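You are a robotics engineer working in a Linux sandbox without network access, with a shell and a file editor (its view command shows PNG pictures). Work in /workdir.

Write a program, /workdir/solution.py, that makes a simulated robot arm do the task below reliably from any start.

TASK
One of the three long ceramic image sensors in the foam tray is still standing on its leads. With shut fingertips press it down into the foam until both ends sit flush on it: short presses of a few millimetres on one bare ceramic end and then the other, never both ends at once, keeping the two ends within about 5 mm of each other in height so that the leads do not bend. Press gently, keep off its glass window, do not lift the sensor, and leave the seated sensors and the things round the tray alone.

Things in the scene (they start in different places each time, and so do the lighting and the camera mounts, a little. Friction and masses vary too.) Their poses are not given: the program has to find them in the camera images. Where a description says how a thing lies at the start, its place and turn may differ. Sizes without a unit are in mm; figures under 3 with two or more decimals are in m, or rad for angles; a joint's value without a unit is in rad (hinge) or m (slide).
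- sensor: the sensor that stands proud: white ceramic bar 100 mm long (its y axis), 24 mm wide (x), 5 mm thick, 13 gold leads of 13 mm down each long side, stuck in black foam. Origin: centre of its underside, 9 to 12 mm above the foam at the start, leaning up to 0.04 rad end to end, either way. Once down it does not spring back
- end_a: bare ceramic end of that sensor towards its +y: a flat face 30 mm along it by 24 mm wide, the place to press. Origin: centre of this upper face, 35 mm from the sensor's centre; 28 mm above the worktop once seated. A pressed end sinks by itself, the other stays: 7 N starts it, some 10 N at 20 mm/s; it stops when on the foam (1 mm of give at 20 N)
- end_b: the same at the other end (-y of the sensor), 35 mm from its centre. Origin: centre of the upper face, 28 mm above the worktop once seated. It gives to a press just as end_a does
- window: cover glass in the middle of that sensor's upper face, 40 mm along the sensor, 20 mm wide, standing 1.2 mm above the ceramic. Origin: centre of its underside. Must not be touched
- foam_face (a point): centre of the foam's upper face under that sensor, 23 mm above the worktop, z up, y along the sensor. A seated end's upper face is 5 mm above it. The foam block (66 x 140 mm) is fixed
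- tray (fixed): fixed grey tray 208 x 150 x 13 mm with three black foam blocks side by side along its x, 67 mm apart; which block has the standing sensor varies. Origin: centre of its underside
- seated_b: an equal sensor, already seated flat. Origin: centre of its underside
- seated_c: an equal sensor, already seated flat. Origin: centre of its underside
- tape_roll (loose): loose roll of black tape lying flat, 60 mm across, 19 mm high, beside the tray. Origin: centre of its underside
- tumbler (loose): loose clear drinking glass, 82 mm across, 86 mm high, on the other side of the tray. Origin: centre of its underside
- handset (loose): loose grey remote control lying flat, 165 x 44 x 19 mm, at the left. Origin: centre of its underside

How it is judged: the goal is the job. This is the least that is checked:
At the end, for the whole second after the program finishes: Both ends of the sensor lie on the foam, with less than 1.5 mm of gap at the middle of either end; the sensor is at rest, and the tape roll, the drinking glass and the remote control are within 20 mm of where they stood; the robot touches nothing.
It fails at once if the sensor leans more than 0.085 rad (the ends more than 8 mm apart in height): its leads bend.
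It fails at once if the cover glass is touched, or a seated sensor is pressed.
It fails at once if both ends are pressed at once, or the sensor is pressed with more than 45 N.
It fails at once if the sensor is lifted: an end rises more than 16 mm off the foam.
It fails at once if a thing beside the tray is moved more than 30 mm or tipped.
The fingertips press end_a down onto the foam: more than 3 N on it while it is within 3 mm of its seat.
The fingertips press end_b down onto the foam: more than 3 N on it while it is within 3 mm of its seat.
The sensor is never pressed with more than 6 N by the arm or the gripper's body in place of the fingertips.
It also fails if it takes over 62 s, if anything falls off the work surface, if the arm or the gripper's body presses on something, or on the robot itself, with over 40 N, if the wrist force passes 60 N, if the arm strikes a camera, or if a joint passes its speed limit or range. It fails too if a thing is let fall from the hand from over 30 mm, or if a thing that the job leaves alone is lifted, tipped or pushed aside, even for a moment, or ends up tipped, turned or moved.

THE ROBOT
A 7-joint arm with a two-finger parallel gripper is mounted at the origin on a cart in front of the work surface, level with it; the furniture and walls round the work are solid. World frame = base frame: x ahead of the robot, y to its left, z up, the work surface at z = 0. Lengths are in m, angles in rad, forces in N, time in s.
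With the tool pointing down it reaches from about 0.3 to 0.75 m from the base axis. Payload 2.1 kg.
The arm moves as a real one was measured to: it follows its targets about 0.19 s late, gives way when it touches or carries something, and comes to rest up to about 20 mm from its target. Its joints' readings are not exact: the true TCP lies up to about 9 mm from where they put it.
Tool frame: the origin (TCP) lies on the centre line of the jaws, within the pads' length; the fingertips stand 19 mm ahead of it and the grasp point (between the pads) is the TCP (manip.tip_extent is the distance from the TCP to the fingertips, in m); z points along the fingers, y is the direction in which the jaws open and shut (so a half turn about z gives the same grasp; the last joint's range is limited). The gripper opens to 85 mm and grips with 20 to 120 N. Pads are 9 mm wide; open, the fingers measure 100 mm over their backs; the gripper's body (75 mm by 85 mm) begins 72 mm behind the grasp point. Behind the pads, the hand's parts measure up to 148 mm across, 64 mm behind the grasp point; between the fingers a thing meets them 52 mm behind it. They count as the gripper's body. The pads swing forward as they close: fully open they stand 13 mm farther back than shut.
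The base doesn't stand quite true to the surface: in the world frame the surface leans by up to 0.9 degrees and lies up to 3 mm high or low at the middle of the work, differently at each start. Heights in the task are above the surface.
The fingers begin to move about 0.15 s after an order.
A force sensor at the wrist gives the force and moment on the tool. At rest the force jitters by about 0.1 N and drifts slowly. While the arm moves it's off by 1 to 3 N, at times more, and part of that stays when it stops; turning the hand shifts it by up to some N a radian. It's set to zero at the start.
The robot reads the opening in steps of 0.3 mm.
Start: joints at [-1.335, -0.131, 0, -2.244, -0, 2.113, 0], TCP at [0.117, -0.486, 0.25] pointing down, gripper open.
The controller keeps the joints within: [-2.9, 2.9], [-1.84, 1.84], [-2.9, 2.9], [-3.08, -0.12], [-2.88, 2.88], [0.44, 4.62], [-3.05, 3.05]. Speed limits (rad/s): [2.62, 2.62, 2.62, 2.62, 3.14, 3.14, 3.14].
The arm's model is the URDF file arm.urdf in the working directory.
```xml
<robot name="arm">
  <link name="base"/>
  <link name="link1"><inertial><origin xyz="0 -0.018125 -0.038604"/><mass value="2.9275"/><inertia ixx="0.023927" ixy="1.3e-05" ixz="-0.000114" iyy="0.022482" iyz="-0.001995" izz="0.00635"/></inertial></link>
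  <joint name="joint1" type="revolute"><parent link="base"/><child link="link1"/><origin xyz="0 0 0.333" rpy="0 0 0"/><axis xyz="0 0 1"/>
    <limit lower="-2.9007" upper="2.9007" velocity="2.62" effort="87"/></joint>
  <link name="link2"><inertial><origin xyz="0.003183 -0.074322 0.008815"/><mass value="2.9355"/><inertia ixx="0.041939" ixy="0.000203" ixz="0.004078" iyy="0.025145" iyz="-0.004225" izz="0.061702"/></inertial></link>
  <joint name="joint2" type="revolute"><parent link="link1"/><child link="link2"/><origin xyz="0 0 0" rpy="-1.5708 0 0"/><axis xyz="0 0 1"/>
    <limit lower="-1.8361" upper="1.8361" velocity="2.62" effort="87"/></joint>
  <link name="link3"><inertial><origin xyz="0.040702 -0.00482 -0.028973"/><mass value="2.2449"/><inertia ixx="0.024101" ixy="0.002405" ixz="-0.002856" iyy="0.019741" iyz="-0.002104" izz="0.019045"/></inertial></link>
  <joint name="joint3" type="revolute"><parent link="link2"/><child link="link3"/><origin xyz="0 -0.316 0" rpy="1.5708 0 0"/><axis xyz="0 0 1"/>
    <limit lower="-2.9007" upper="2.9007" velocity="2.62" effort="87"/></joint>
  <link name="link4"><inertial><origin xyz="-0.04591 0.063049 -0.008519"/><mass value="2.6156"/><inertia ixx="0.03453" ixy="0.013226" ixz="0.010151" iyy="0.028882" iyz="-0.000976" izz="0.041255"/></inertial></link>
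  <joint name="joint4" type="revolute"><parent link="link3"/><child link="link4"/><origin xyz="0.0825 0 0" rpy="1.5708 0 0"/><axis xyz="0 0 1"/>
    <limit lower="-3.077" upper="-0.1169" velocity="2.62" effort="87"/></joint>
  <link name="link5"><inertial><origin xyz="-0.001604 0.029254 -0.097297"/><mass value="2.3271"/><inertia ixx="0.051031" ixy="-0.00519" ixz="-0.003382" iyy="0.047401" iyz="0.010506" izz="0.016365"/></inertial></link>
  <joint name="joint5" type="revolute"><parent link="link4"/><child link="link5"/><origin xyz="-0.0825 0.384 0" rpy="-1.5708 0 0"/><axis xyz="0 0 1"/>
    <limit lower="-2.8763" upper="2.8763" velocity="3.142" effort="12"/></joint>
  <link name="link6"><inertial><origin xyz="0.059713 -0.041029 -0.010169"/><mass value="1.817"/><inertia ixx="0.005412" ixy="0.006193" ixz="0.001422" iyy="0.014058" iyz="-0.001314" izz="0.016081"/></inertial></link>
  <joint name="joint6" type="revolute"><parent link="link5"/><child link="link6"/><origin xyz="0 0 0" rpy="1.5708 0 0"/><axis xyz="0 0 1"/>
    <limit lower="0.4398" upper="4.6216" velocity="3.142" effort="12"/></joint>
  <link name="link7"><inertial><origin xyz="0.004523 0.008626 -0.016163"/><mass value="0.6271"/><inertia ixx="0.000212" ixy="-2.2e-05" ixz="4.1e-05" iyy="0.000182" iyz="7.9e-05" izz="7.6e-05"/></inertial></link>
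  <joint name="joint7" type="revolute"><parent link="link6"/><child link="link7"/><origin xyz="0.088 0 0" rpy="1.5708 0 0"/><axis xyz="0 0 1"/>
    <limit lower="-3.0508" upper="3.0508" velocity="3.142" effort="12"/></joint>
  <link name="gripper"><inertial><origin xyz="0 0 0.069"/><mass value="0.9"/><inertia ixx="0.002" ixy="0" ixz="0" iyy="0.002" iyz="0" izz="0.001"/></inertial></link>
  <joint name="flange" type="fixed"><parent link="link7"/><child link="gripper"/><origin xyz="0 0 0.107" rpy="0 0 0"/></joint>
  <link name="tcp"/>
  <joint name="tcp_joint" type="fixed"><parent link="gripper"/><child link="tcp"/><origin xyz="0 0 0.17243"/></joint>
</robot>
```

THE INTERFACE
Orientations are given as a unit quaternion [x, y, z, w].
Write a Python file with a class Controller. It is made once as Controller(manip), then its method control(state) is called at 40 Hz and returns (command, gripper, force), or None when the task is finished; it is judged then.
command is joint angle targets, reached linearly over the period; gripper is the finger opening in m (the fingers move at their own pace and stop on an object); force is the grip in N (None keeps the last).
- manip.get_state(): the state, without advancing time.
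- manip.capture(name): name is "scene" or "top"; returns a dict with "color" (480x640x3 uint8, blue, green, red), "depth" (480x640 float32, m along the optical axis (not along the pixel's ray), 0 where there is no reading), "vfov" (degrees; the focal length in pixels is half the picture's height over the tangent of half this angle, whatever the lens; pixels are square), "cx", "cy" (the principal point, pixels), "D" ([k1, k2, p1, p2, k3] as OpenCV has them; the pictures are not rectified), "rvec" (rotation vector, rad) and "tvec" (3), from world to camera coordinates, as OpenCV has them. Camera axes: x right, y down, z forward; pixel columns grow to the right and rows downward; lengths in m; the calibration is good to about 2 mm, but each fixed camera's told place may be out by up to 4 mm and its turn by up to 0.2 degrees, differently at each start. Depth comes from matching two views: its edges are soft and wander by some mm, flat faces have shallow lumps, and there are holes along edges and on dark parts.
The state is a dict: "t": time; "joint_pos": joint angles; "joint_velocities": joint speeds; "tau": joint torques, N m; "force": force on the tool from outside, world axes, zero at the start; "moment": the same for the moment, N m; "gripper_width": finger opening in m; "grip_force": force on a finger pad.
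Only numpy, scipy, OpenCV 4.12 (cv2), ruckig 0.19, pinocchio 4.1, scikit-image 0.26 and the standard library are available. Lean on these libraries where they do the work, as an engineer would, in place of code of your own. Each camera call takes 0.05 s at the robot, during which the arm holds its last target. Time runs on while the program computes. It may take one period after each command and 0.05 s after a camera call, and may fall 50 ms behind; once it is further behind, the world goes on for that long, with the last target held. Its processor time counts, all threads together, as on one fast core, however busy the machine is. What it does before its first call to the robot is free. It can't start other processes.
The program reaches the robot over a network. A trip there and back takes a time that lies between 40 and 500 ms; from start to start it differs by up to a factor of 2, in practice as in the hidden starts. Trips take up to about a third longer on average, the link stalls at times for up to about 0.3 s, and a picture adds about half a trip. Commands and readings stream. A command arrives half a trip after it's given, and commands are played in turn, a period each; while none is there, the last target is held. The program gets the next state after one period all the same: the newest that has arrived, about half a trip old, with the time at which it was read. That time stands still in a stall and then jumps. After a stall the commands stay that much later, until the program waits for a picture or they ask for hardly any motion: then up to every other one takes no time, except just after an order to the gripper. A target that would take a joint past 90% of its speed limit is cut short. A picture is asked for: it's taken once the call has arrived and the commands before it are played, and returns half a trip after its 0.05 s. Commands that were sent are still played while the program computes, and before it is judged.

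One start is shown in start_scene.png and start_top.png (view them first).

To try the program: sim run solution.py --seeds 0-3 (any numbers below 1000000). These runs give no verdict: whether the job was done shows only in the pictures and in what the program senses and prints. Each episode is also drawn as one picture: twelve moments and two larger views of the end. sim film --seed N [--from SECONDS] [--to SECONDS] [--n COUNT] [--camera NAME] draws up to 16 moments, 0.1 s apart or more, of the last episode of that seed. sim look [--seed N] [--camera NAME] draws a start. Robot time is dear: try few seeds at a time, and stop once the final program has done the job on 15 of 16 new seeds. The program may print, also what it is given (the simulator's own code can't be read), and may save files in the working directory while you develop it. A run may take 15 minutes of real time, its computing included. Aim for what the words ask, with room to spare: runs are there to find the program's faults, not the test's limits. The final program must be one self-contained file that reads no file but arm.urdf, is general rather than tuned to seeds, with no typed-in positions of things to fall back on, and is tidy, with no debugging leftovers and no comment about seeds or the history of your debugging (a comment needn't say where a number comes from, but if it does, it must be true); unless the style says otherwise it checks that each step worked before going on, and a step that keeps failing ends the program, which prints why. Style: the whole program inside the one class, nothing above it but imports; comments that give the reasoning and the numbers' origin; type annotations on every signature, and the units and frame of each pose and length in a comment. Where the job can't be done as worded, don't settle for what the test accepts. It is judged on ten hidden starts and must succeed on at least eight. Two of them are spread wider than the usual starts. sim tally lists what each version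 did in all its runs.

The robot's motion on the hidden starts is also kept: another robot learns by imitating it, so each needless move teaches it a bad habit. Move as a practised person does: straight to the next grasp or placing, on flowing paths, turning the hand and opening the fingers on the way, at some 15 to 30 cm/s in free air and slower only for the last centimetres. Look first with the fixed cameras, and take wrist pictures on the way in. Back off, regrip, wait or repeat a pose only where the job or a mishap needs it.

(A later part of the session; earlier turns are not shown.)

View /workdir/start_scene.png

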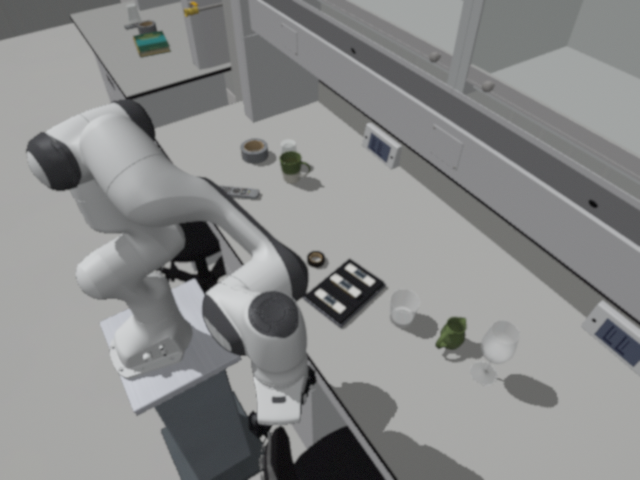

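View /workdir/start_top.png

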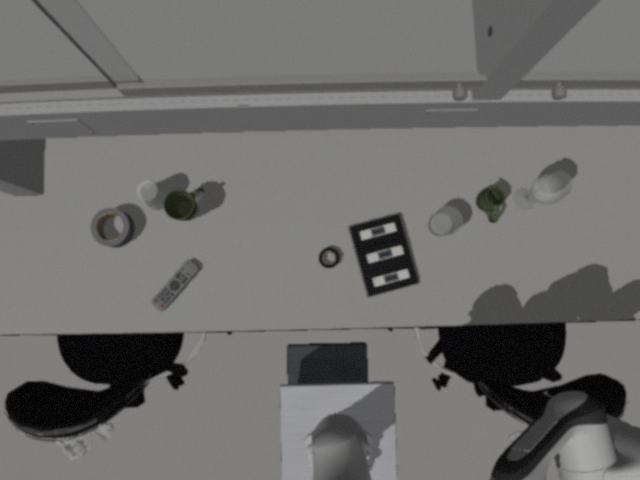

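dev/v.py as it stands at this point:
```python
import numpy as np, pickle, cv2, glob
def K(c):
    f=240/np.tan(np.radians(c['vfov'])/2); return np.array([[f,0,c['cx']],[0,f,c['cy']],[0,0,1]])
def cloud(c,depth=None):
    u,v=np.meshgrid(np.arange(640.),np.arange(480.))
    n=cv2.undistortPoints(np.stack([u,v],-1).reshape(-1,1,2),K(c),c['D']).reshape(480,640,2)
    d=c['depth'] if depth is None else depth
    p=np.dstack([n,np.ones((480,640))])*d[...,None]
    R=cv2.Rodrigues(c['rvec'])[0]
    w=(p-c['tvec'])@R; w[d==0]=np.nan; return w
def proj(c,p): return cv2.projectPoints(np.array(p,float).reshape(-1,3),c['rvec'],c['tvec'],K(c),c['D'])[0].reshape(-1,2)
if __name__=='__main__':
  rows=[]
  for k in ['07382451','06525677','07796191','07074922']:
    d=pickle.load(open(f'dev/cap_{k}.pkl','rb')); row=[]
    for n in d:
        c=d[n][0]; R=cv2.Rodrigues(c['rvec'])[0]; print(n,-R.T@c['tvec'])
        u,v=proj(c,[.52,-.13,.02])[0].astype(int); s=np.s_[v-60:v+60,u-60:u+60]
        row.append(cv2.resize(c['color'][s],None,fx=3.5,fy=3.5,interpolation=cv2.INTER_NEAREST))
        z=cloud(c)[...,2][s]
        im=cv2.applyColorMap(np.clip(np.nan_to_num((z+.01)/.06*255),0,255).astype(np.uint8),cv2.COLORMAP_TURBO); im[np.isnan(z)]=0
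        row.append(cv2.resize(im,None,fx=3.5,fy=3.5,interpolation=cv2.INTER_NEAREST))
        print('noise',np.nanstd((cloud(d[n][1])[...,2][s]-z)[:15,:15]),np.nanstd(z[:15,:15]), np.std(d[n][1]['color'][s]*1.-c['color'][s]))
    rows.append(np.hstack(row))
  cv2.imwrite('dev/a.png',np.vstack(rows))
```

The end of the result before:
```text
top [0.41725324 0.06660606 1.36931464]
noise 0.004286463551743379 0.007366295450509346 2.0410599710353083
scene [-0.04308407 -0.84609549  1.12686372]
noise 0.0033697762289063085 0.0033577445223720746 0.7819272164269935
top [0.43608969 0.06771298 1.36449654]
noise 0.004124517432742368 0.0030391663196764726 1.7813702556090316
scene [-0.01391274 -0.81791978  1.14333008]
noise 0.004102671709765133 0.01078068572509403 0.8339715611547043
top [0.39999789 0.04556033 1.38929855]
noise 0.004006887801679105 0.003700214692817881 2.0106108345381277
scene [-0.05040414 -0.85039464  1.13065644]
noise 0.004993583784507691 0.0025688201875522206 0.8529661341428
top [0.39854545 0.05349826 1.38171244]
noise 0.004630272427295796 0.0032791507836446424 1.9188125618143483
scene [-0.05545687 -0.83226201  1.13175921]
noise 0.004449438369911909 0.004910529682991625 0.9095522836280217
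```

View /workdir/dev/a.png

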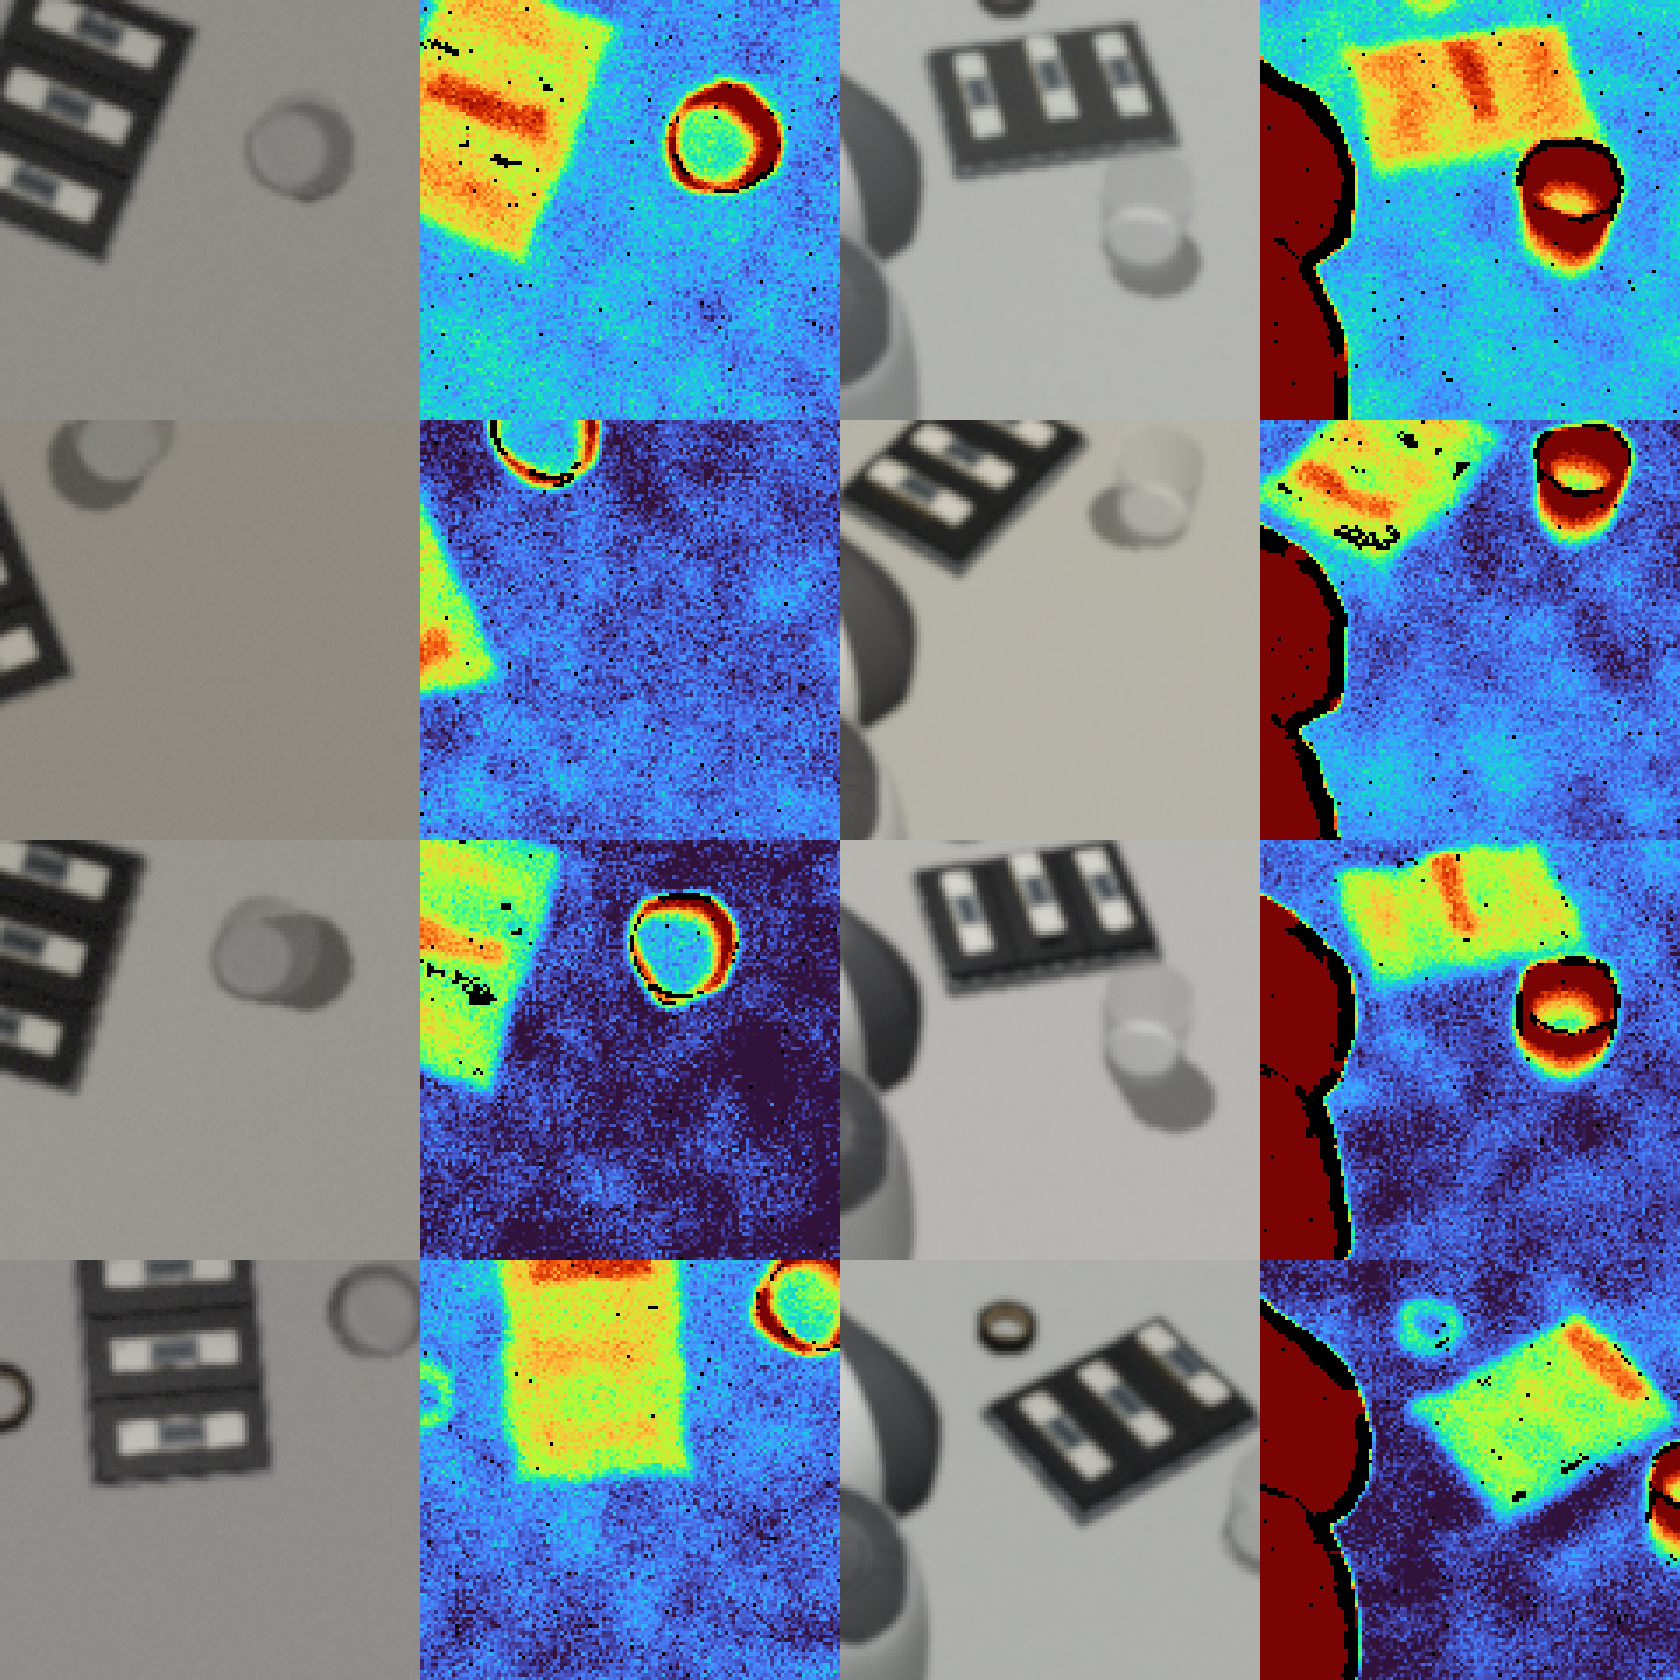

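```bash
cd /workdir; cat > dev/per.py <<'E'
import numpy as np, pickle, cv2, time, sys
sys.path.insert(0,'dev')
from v import *
from scipy import ndimage as ndi
np.set_printoptions(precision=2,suppress=True,linewidth=150)
def plane(c):
    p=cloud(c)[::4,::4].reshape(-1,3); p=p[np.isfinite(p[:,2])]
    p=p[(p[:,0]>.33)&(p[:,0]<.8)&(abs(p[:,1])<.5)&(abs(p[:,2])<.03)]
    A=np.c_[p[:,:2],np.ones(len(p))]; k=np.ones(len(p),bool)
    for t in (.015,.01,.008,.008):
        w=np.linalg.lstsq(A[k],p[k,2],rcond=None)[0]; k=abs(A@w-p[:,2])<t
    return w
def sample(c,img,P):
    uv=proj(c,P).astype(np.float32).reshape(*P.shape[:-1],2)
    return cv2.remap(img.astype(np.float32),uv,None,cv2.INTER_CUBIC)
def find(c,w):
    s=.004
    X,Y=np.meshgrid(np.arange(.15,.95,s),np.arange(-.6,.6,s),indexing='ij')
    g=sample(c,c['color'].mean(2),np.dstack([X,Y,w[0]*X+w[1]*Y+w[2]+.028]))
    a,b=np.mgrid[-30:31,-30:31]*s; best=(-1,)
    for yaw in np.radians(np.arange(-90,90,4)):
        x=a*np.cos(yaw)+b*np.sin(yaw); y=-a*np.sin(yaw)+b*np.cos(yaw)
        m=((abs(x)<.1)&(abs(y)<.07)).astype(np.float32)
        t=((abs((x+.0335)%.067-.0335)<.012)&(abs(abs(y)-.035)<.015)).astype(np.float32)
        r=np.nan_to_num(cv2.matchTemplate(g,cv2.GaussianBlur(t,(0,0),.8),cv2.TM_CCOEFF_NORMED,mask=m),posinf=0,neginf=0)
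        i=np.unravel_index(r.argmax(),r.shape)
        if r[i]>best[0]: best=(r[i],X[i[0]+30,0],Y[0,i[1]+30],yaw)
    return best
if __name__=='__main__':
  rows=[]
  for k in ['07382451','06525677','07796191','07074922']:
    d=pickle.load(open(f'dev/cap_{k}.pkl','rb')); row=[]
    for n in d:
        c=d[n][0]; w=plane(c); t=time.process_time(); b=find(c,w); print(n,w*1000,(w@[.5,0,1])*1000,np.array(b)*[1,1000,1000,57.3],time.process_time()-t)
        if n=='top': B=b
        ex=np.array([np.cos(B[3]),np.sin(B[3])]); ey=np.array([-ex[1],ex[0]])
        x,y=np.mgrid[-110:110.1:.5,-80:80.1:.5]*1e-3
        xy=np.array(B[1:3])+x[...,None]*ex+y[...,None]*ey
        P=np.dstack([xy,xy@w[:2]+w[2]+.028])
        row.append(sample(c,c['color'],P))
        for c in d[n][:3]:
            g=sample(c,c['color'][...,0],P); cl=cloud(c); h=cl[...,2]-cl[...,:2]@w[:2]-w[2]
            lo=np.median(g[20:-20,20:-20]);hi=np.percentile(g[30:-30,30:-30],95)
            m=ndi.binary_opening(g>lo+.6*(hi-lo),np.ones((15,15))); L,_=ndi.label(m); out=[]
            for i in(-1,0,1):
                for j in(-1,1):
                    mm=L==L[220+134*i,160+70*j]; uv=np.unique(np.round(proj(c,P[ndi.binary_erosion(mm,iterations=5)])).astype(int),axis=0)
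                    out.append([x[mm].mean()-.067*i,y[mm].mean()-.035*j,np.nanmean(h[uv[:,1],uv[:,0]])])
            print((np.array(out).T*1000).ravel().round(1))
    rows.append(np.vstack(row))
  cv2.imwrite('dev/a.png',np.hstack(rows))
E
python3 dev/per.py
```

View /workdir/dev/a.png

```text
top [-1.71  8.45  5.19] 4.339801802414509 [  0.89 602.   -12.   -22.  ] 0.3804648370000001
[ 1.4  1.9  3.1  3.3  1.2  1.6  2.1  0.4  1.2  0.3  1.1 -0.3 27.8 26.6 35.7 34.9 23.5 25.6]
[ 1.5  1.9  3.1  3.2  1.3  1.6  2.   0.4  1.2  0.3  1.1 -0.3 27.9 29.7 37.6 36.3 25.6 27.7]
[ 1.4  1.9  3.1  3.2  1.2  1.7  2.1  0.4  1.2  0.3  1.1 -0.3 26.5 28.8 37.4 34.7 23.5 26.6]
scene [-3.93  9.72  8.74] 6.780925506927604 [  0.74 598.   -12.   -22.  ] 0.3608601149999999
[-2.8 -2.5  0.4 31.1 -2.8 -2.9 -1.6 -2.1  6.6  9.4 -2.4 -2.9 27.5 26.8 32.5  4.9 27.1 27.4]
[-2.8 -2.4  0.4 31.1 -2.8 -2.8 -1.7 -2.1  6.6  9.4 -2.5 -2.9 24.1 25.9 31.4  4.7 29.  27. ]
[-2.8 -2.5  0.4 31.2 -2.8 -2.9 -1.6 -2.1  6.6  9.4 -2.4 -2.9 27.1 25.8 35.4  4.3 24.7 25.7]
top [-14.11   1.46   4.45] -2.6026148189388114 [  0.89 562.    84.    22.  ] 0.33338965100000006
[-0.6  1.2 -1.3  0.6 -1.2  0.6  3.7  3.   2.6  1.3  0.8 -0.2 38.3 33.  30.  27.2 25.5 27.1]
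[-0.6  1.2 -1.4  0.6 -1.2  0.7  3.8  3.1  2.5  1.4  0.8 -0.2 39.  32.6 29.7 25.3 25.8 26.2]
[-0.6  1.1 -1.3  0.6 -1.2  0.7  3.8  3.   2.7  1.3  0.9 -0.3 38.4 35.  28.4 26.3 24.1 26.9]
scene [-13.94   2.1    6.25] -0.7226256532893143 [  0.72 566.    84.    18.  ] 0.33916742200000005
[ 9.2 10.5  2.   3.6  1.9  3.7  4.5  4.5 -1.9 -2.7 -3.  -4.4 35.3 35.4 29.1 29.7 27.5 27.6]
[ 9.3 10.4  2.   3.5  1.9  3.7  4.5  4.5 -1.8 -2.7 -3.  -4.5 34.2 35.9 27.5 26.7 28.2 25.7]
[ 9.3 10.5  2.1  3.4  1.9  3.7  4.4  4.6 -1.8 -2.7 -3.  -4.3 34.3 36.1 29.6 28.6 27.9 25.1]
top [ 4.24 11.57 -8.36] -6.2360581253165135 [  0.91 614.    24.   -18.  ] 0.3316108099999999
[-1.  -0.2  0.7  1.7 -0.5  0.4  1.3  0.1  0.5 -0.  -0.4 -1.8 28.  27.9 34.5 38.8 26.2 28.8]
[-1.  -0.2  0.7  1.8 -0.4  0.4  1.4  0.3  0.5  0.  -0.4 -1.7 28.6 27.4 35.  39.  26.7 27.4]
[-1.1 -0.1  0.8  1.7 -0.5  0.4  1.3  0.2  0.5 -0.  -0.4 -1.7 29.9 26.3 35.4 38.4 25.4 27.1]
scene [ 2.99 13.16 -3.51] -2.012266190210064 [  0.71 610.    28.   -18.  ] 0.36342597799999954
[-7.5 -6.7 -3.7 46.5 -7.2 -6.8  4.5  3.4 12.4 -0.3  3.   2.6 25.8 23.3 35.5  7.8 26.6 23.6]
[-7.5 -6.8 -3.7 46.4 -7.2 -6.8  4.5  3.3 12.5 -0.1  3.   2.6 25.3 26.2 36.8  9.1 26.4 23.6]
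[-7.4 -6.7 -3.7 46.5 -7.2 -6.7  4.6  3.3 12.4 -0.3  3.   2.5 25.7 24.5 37.1  7.7 23.1 22.7]
top [14.43  1.9  -8.04] -0.8279495675170044 [   0.89  618.   -100.      2.  ] 0.3504033
[ 1.5 -0.8  1.2 -1.   3.1  0.7 -0.8 -1.9  1.2  0.1  2.1  1.8 26.7 27.3 27.2 29.5 40.  34.6]
[ 1.5 -0.8  1.2 -1.   3.1  0.7 -0.7 -1.9  1.2  0.2  2.1  1.7 27.3 26.9 28.2 28.6 40.4 35.9]
[ 1.5 -0.7  1.2 -0.9  3.2  0.7 -0.7 -1.9  1.2  0.2  2.1  1.9 25.8 27.1 29.  28.2 38.9 36.6]
scene [ 15.73  -0.38 -15.28] -7.417188036527205 [  0.69 622.   -96.     6.  ] 0.35095070900000014
[  3.    1.1   3.5   0.5 -73.3   9.    3.6   2.2   5.3   5.   29.   16.   26.4  25.3  25.4  25.8  21.9  38.2]
[  3.    1.    3.5   0.5 -73.3   9.    3.6   2.2   5.4   5.   29.   16.   26.2  25.4  27.4  27.9  22.2  36.3]
[  3.    1.    3.5   0.5 -73.3   9.    3.6   2.2   5.4   5.   29.   16.   25.   25.6  26.8  27.6  22.4  35.7]
[ WARN:0@6.933] global loadsave.cpp:1063 imwrite_ Unsupported depth image for selected encoder is fallbacked to CV_8U.
```

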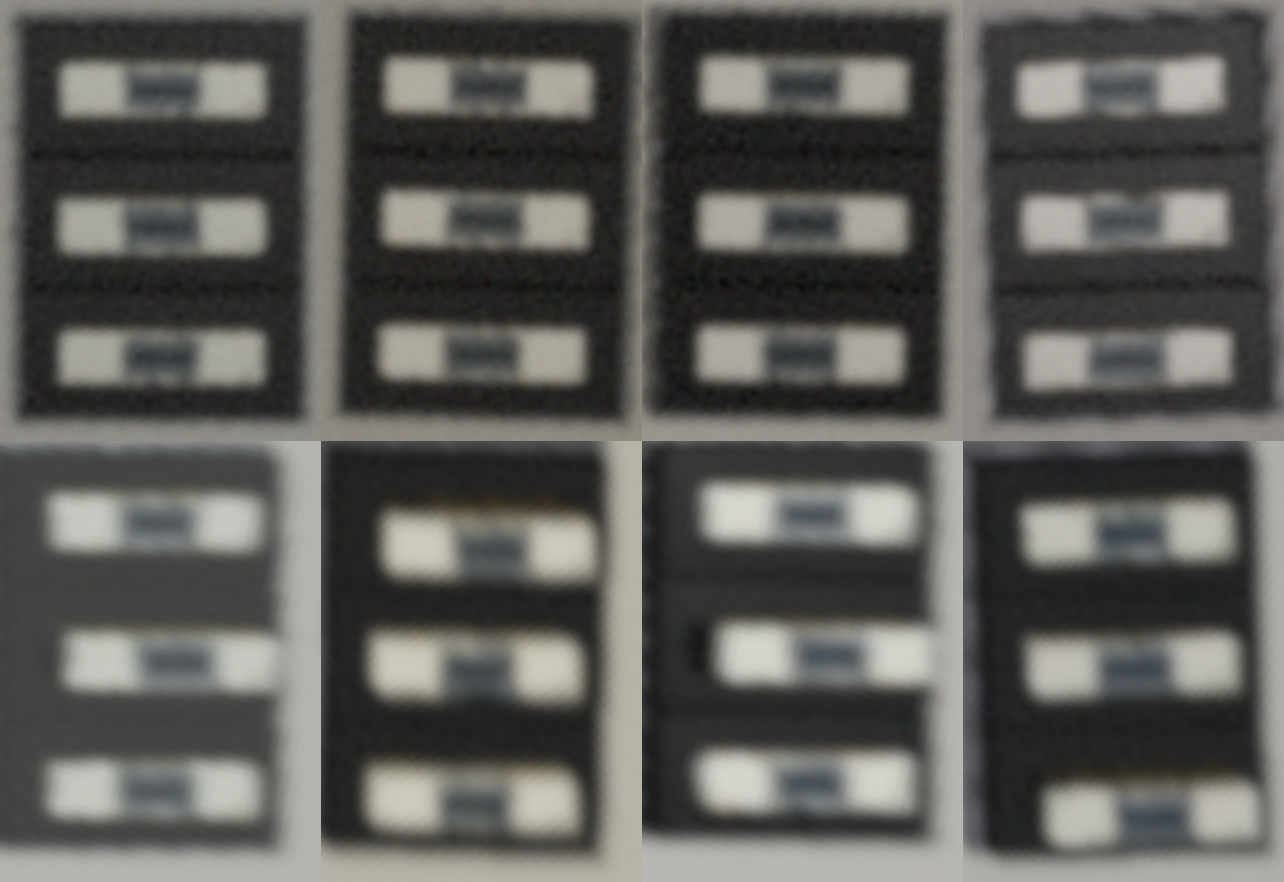

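```bash
cd /workdir; cat > dev/exp1.py <<'E'
import numpy as np, pickle, pinocchio as pin
POS={'07382451':(.602,-.012,-22+1,0),'06525677':(.562,.084,22-1.3,-1),'07796191':(.614,.024,-18.7,0),'07074922':(.618,-.1,3.8,1)}
class Controller:
    def __init__(s, manip):
        s.m=manip; s.M=pin.buildModelFromUrdf('arm.urdf'); s.D=s.M.createData(); s.f=s.M.getFrameId('tcp')
        s.log=[]; s.caps=[]; s.g=s.run(); s.p=np.zeros(3)
    def fk(s,q):
        pin.framesForwardKinematics(s.M,s.D,q); return s.D.oMf[s.f].copy()
    def ik(s,p,R):
        q=s.q.copy(); s.p=p
        for i in range(3):
            T=s.fk(q); J=pin.computeFrameJacobian(s.M,s.D,q,s.f,pin.LOCAL_WORLD_ALIGNED); J[:,2]=0
            q+=np.linalg.pinv(J)@np.r_[p-T.translation,pin.log3(R@T.rotation.T)]
        s.q=q; return q
    def move(s,p1,R1,T,lin=False):
        T0=s.fk(s.q); n=int(T*40); w=pin.log3(R1@T0.rotation.T)
        for i in range(1,n+1):
            u=i/n; u=u if lin else u**3*(10-15*u+6*u*u)
            yield s.ik(T0.translation+(p1-T0.translation)*u,pin.exp3(w*u)@T0.rotation)
    def hold(s,T):
        for i in range(int(T*40)): yield s.q
    def cap(s):
        s.caps.append((s.m.capture('scene'),s.m.capture('top'),s.m.get_state()))
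    def run(s):
        s.q=s.st['joint_pos'].copy(); s.cap()
        key='%08d'%(int(abs(s.caps[0][1]['tvec'][0])*1e8)%10**8); x,y,a,i=POS[key]; a=np.radians(a)
        ex=np.array([np.cos(a),np.sin(a),0]); ey=np.array([-ex[1],ex[0],0]); Z=np.array([0,0,1.])
        R=np.c_[-ey,-ex,-Z]; c=np.array([x,y,.019])+ex*.067*i
        A=c-.038*ey; B=c+.038*ey
        yield from s.move(A+.16*Z,R,3); yield from s.hold(.8); s.cap()
        yield from s.move(A+.075*Z,R,1); yield from s.hold(1.5); s.cap()
        yield from s.move(B+.075*Z,R,.8); yield from s.hold(1.5); s.cap()
        yield from s.move(A+.075*Z,R,.8); yield from s.hold(1.5)
        for d in (ex,ey,Z):
            yield from s.move(A+.075*Z+.02*d,R,2,1); yield from s.hold(.5)
            yield from s.move(A+.075*Z,R,2,1); yield from s.hold(.5)
        p=A+.075*Z; f0=s.st['force'][2]; zc=None
        while p[2]>.0:
            p=p-Z*.01/40; yield s.ik(p,R)
            z=s.fk(s.st['joint_pos']).translation[2]; f=s.st['force'][2]-f0
            if f>4 and zc is None: zc=z
            if f>20 or (zc and z<zc-.0015): break
        yield from s.hold(1); s.cap()
        yield from s.move(A+.075*Z,R,1); yield from s.hold(1)
        pickle.dump((s.log,s.caps),open(f'/workdir/dev/e1_{key}.pkl','wb'))
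    def control(s, st):
        s.st=st; q=next(s.g,None)
        if q is None: return None
        s.log.append(dict(st,cmd=q.copy(),pc=s.p.copy(),p=s.fk(st['joint_pos']).translation.copy(),R=s.fk(st['joint_pos']).rotation.copy()))
        return q,0.,40.
E
sim run dev/exp1.py --seeds 0-1
cat > dev/pl.py <<'E'
import numpy as np, cv2
def plot(panels,fn,W=1800,H=230):
    ims=[]; cols=[(200,0,0),(0,140,0),(0,0,220),(0,0,0),(200,0,200),(0,160,200),(160,160,0)]
    for name,t,ys in panels:
        ys=np.array(ys,float).reshape(len(t),-1); im=np.full((H,W,3),255,np.uint8); lo,hi=np.nanmin(ys),np.nanmax(ys)+1e-9
        X=lambda t:(50+(t-t0)/(t1-t0)*(W-60)); t0,t1=t[0],t[-1]; Y=lambda y:H-15-(y-lo)/(hi-lo)*(H-30)
        st=10**np.floor(np.log10((hi-lo)/3)); st*= 5 if (hi-lo)/st>20 else 2 if (hi-lo)/st>10 else 1
        for y in np.arange(np.ceil(lo/st)*st,hi,st):
            cv2.line(im,(50,int(Y(y))),(W,int(Y(y))),(220,)*3); cv2.putText(im,'%g'%round(y,4),(2,int(Y(y))+4),0,.4,(0,0,0))
        for x in np.arange(np.ceil(t0),t1,1):
            cv2.line(im,(int(X(x)),0),(int(X(x)),H),(220,)*3); cv2.putText(im,'%g'%x,(int(X(x)),H-2),0,.4,(0,0,0))
        for i in range(ys.shape[1]): cv2.polylines(im,[np.c_[X(t),Y(ys[:,i])].astype(np.int32)],False,cols[i%7],1,cv2.LINE_AA)
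        cv2.putText(im,name,(60,14),0,.5,(0,0,0)); ims.append(im)
    cv2.imwrite(fn,np.vstack(ims))
E
python3 -c "import matplotlib"; cat > dev/p1.py <<'E'
import pickle,sys; sys.path.insert(0,'dev')
from pl import *
P=[]
for k in ['07382451','06525677']:
    L,C=pickle.load(open(f'dev/e1_{k}.pkl','rb')); g=lambda k:np.array([l[k] for l in L]); t=g('t')
    P+=[('p-pc',t,np.clip((g('p')-g('pc'))*1e3,-25,25)),('p, pc',t,np.clip(np.c_[g('p')-g('pc')[-1],g('pc')-g('pc')[-1]]*1e3,-55,30)),('F',t,g('force')),('dq mrad',t,np.clip((g('joint_pos')-g('cmd'))*1e3,-30,30))]
plot(P,'dev/a.png')
E
python3 dev/p1.py
```

View /workdir/dev/a.png

```text
seed 0: ran (36.86 s)
  peaks (forces smoothed over 0.04 s; joint_speed as a share of its limit): {'wrist_N': 8.34, 'joint_speed': 0.41}
seed 1: ran (36.72 s)
  peaks (forces smoothed over 0.04 s; joint_speed as a share of its limit): {'wrist_N': 8.9, 'joint_speed': 0.39}
seed 0 drawn, picture: /workdir/pics/film_6_0.png
seed 1 drawn, picture: /workdir/pics/film_6_1.png
2 run
Traceback (most recent call last):
  File "<string>", line 1, in <module>
    import matplotlib
ModuleNotFoundError: No module named 'matplotlib'
```

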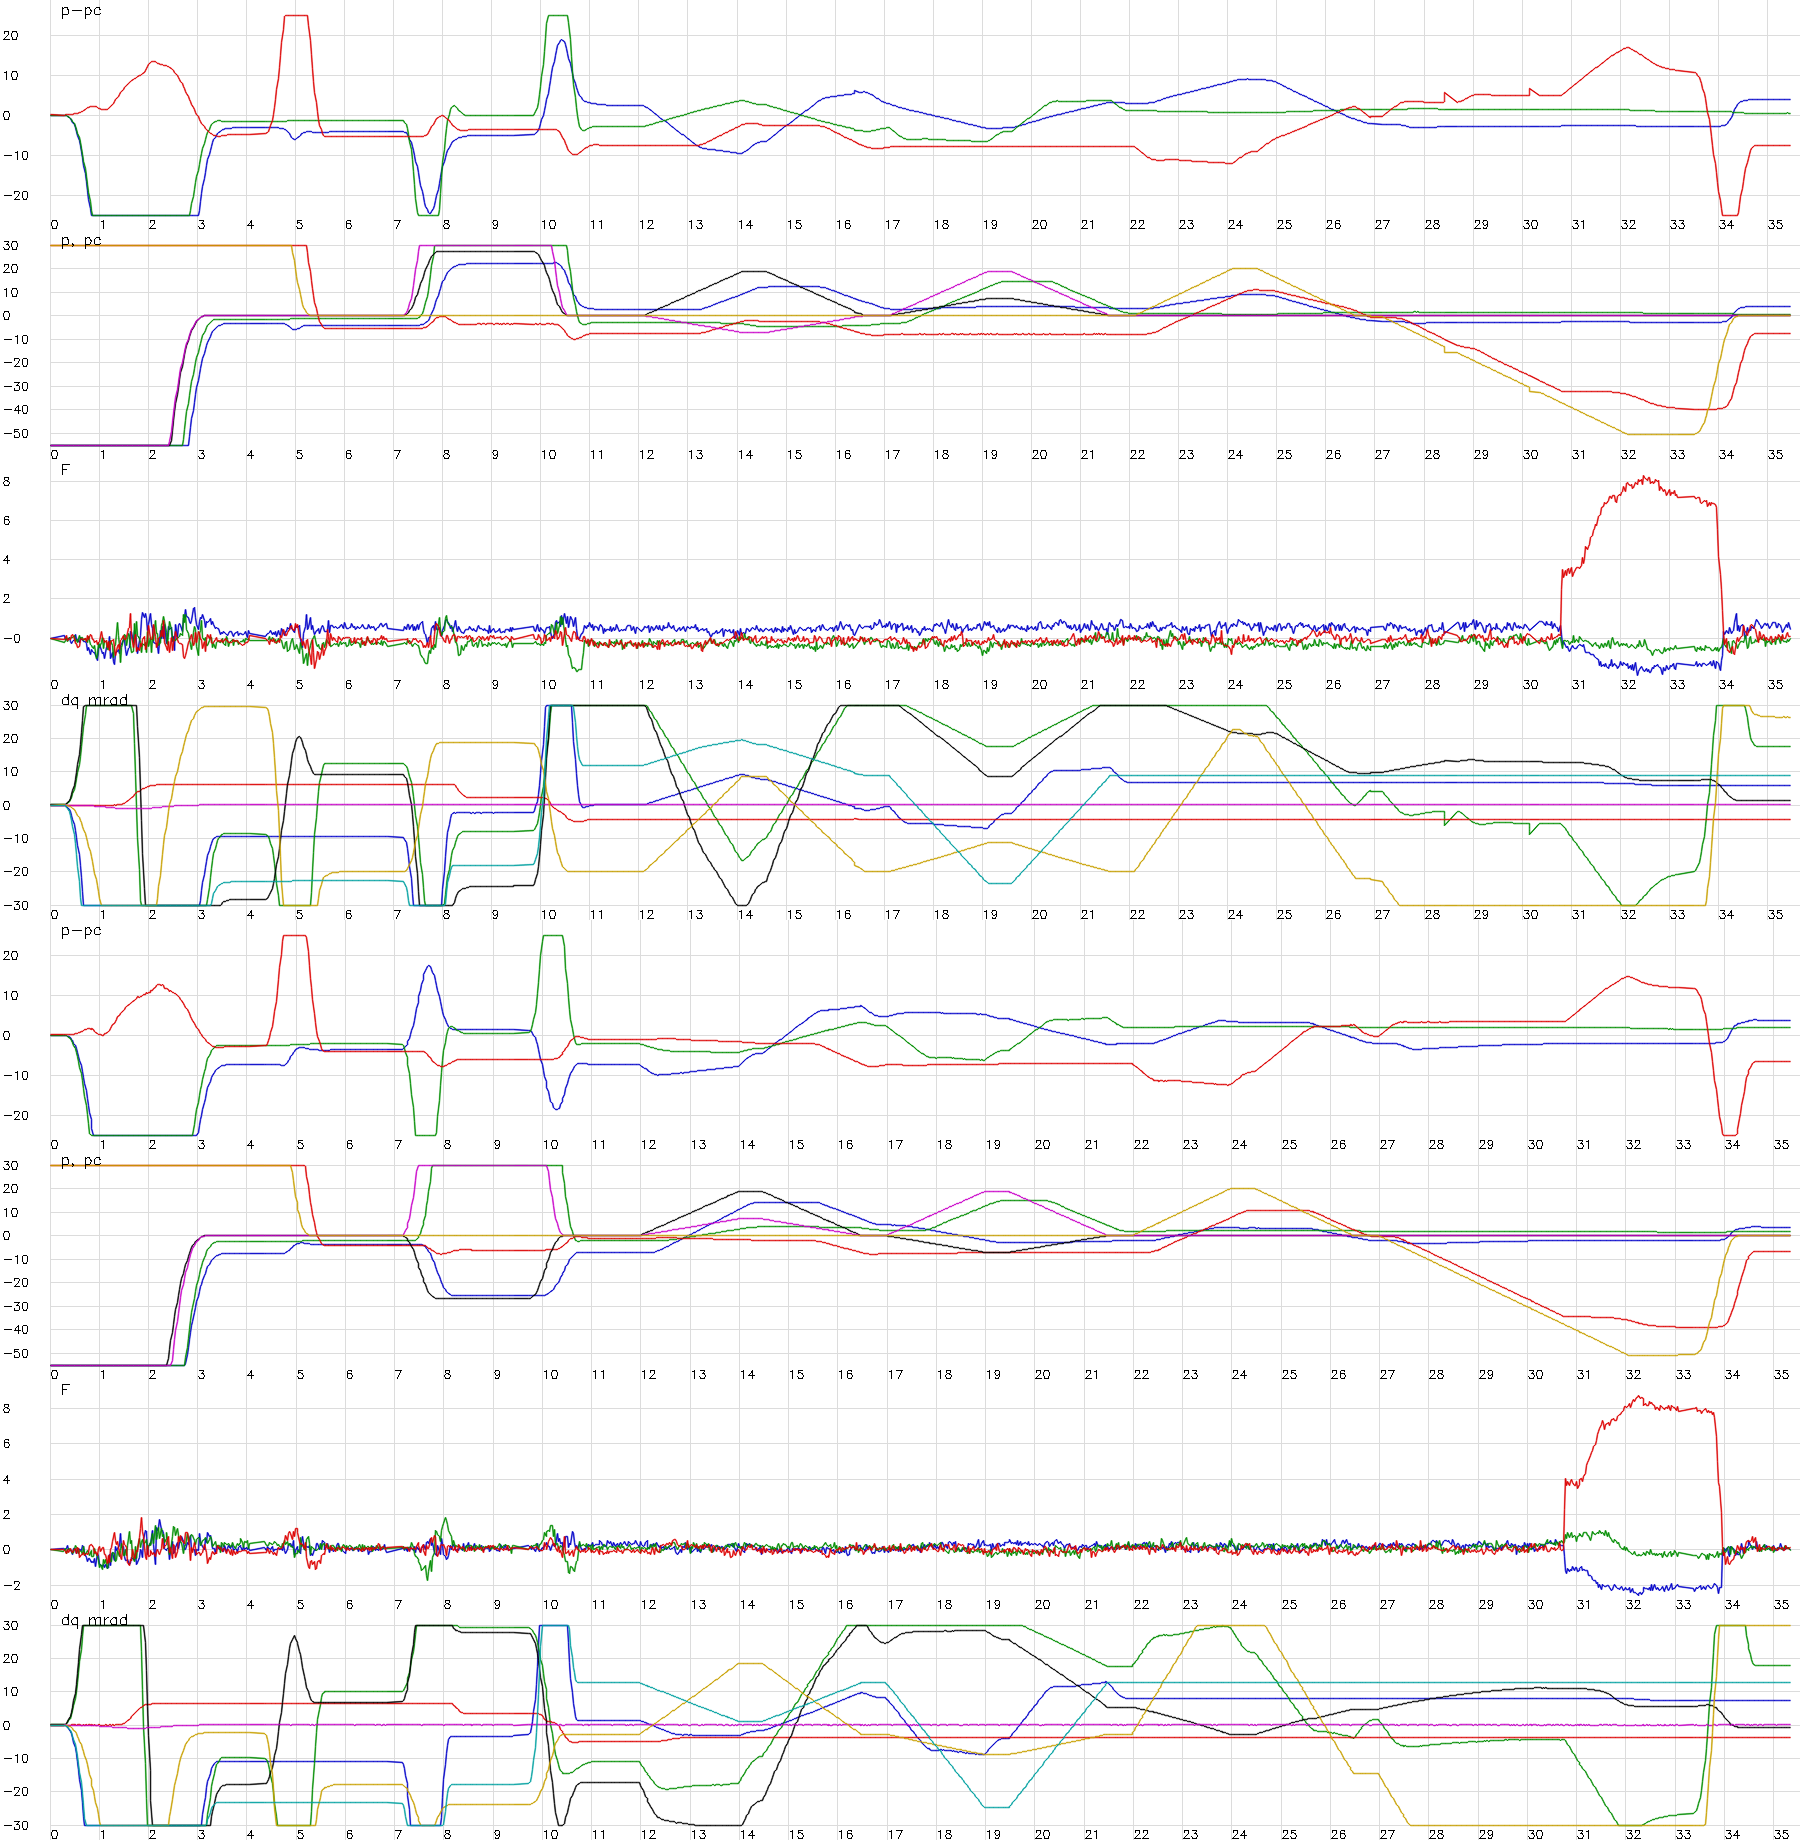

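```bash
cd /workdir; cat > dev/p2.py <<'E'
import pickle,sys; sys.path.insert(0,'dev')
from v import *
import pinocchio as pin
M=pin.buildModelFromUrdf('arm.urdf'); D=M.createData(); f=M.getFrameId('tcp')
def fk(q):
    pin.framesForwardKinematics(M,D,q); return D.oMf[f].copy()
if __name__=='__main__':
  rows=[]
  for k in ['07382451','06525677']:
    L,C=pickle.load(open(f'dev/e1_{k}.pkl','rb')); r1=[];r2=[]
    for i,j in ((1,0),(2,0),(3,0),(4,0),(2,1)):
        c=C[i][j]; T=fk(C[i][2]['joint_pos'])
        u,v=proj(c,T.act(np.array([0,0,-.03])))[0].astype(int); s=np.s_[v-45:v+45,u-36:u+36]
        a=cv2.resize(c['color'][s],None,fx=5,fy=5,interpolation=cv2.INTER_CUBIC); a=(255*(a/255)**.6).astype(np.uint8)
        z=cloud(c)[...,2][s]
        im=cv2.applyColorMap(np.clip(np.nan_to_num((z+.01)/.25*255),0,255).astype(np.uint8),cv2.COLORMAP_TURBO); im[np.isnan(z)]=0
        b=cv2.resize(im,None,fx=5,fy=5,interpolation=cv2.INTER_NEAREST)
        for zz in (.019,-.072):
            p=(proj(c,T.act(np.array([0,0,zz])))[0]-[u-36,v-45]+.5)*5
            for m in (a,b): cv2.circle(m,tuple(p.astype(int)),2,(0,0,255),-1)
        r1.append(a); r2.append(b)
    rows+=[np.hstack(r1),np.hstack(r2)]
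  cv2.imwrite('dev/a.png',np.vstack(rows))
E
python3 dev/p2.py
```

View /workdir/dev/a.png

View /workdir/pics/film_6_0.png

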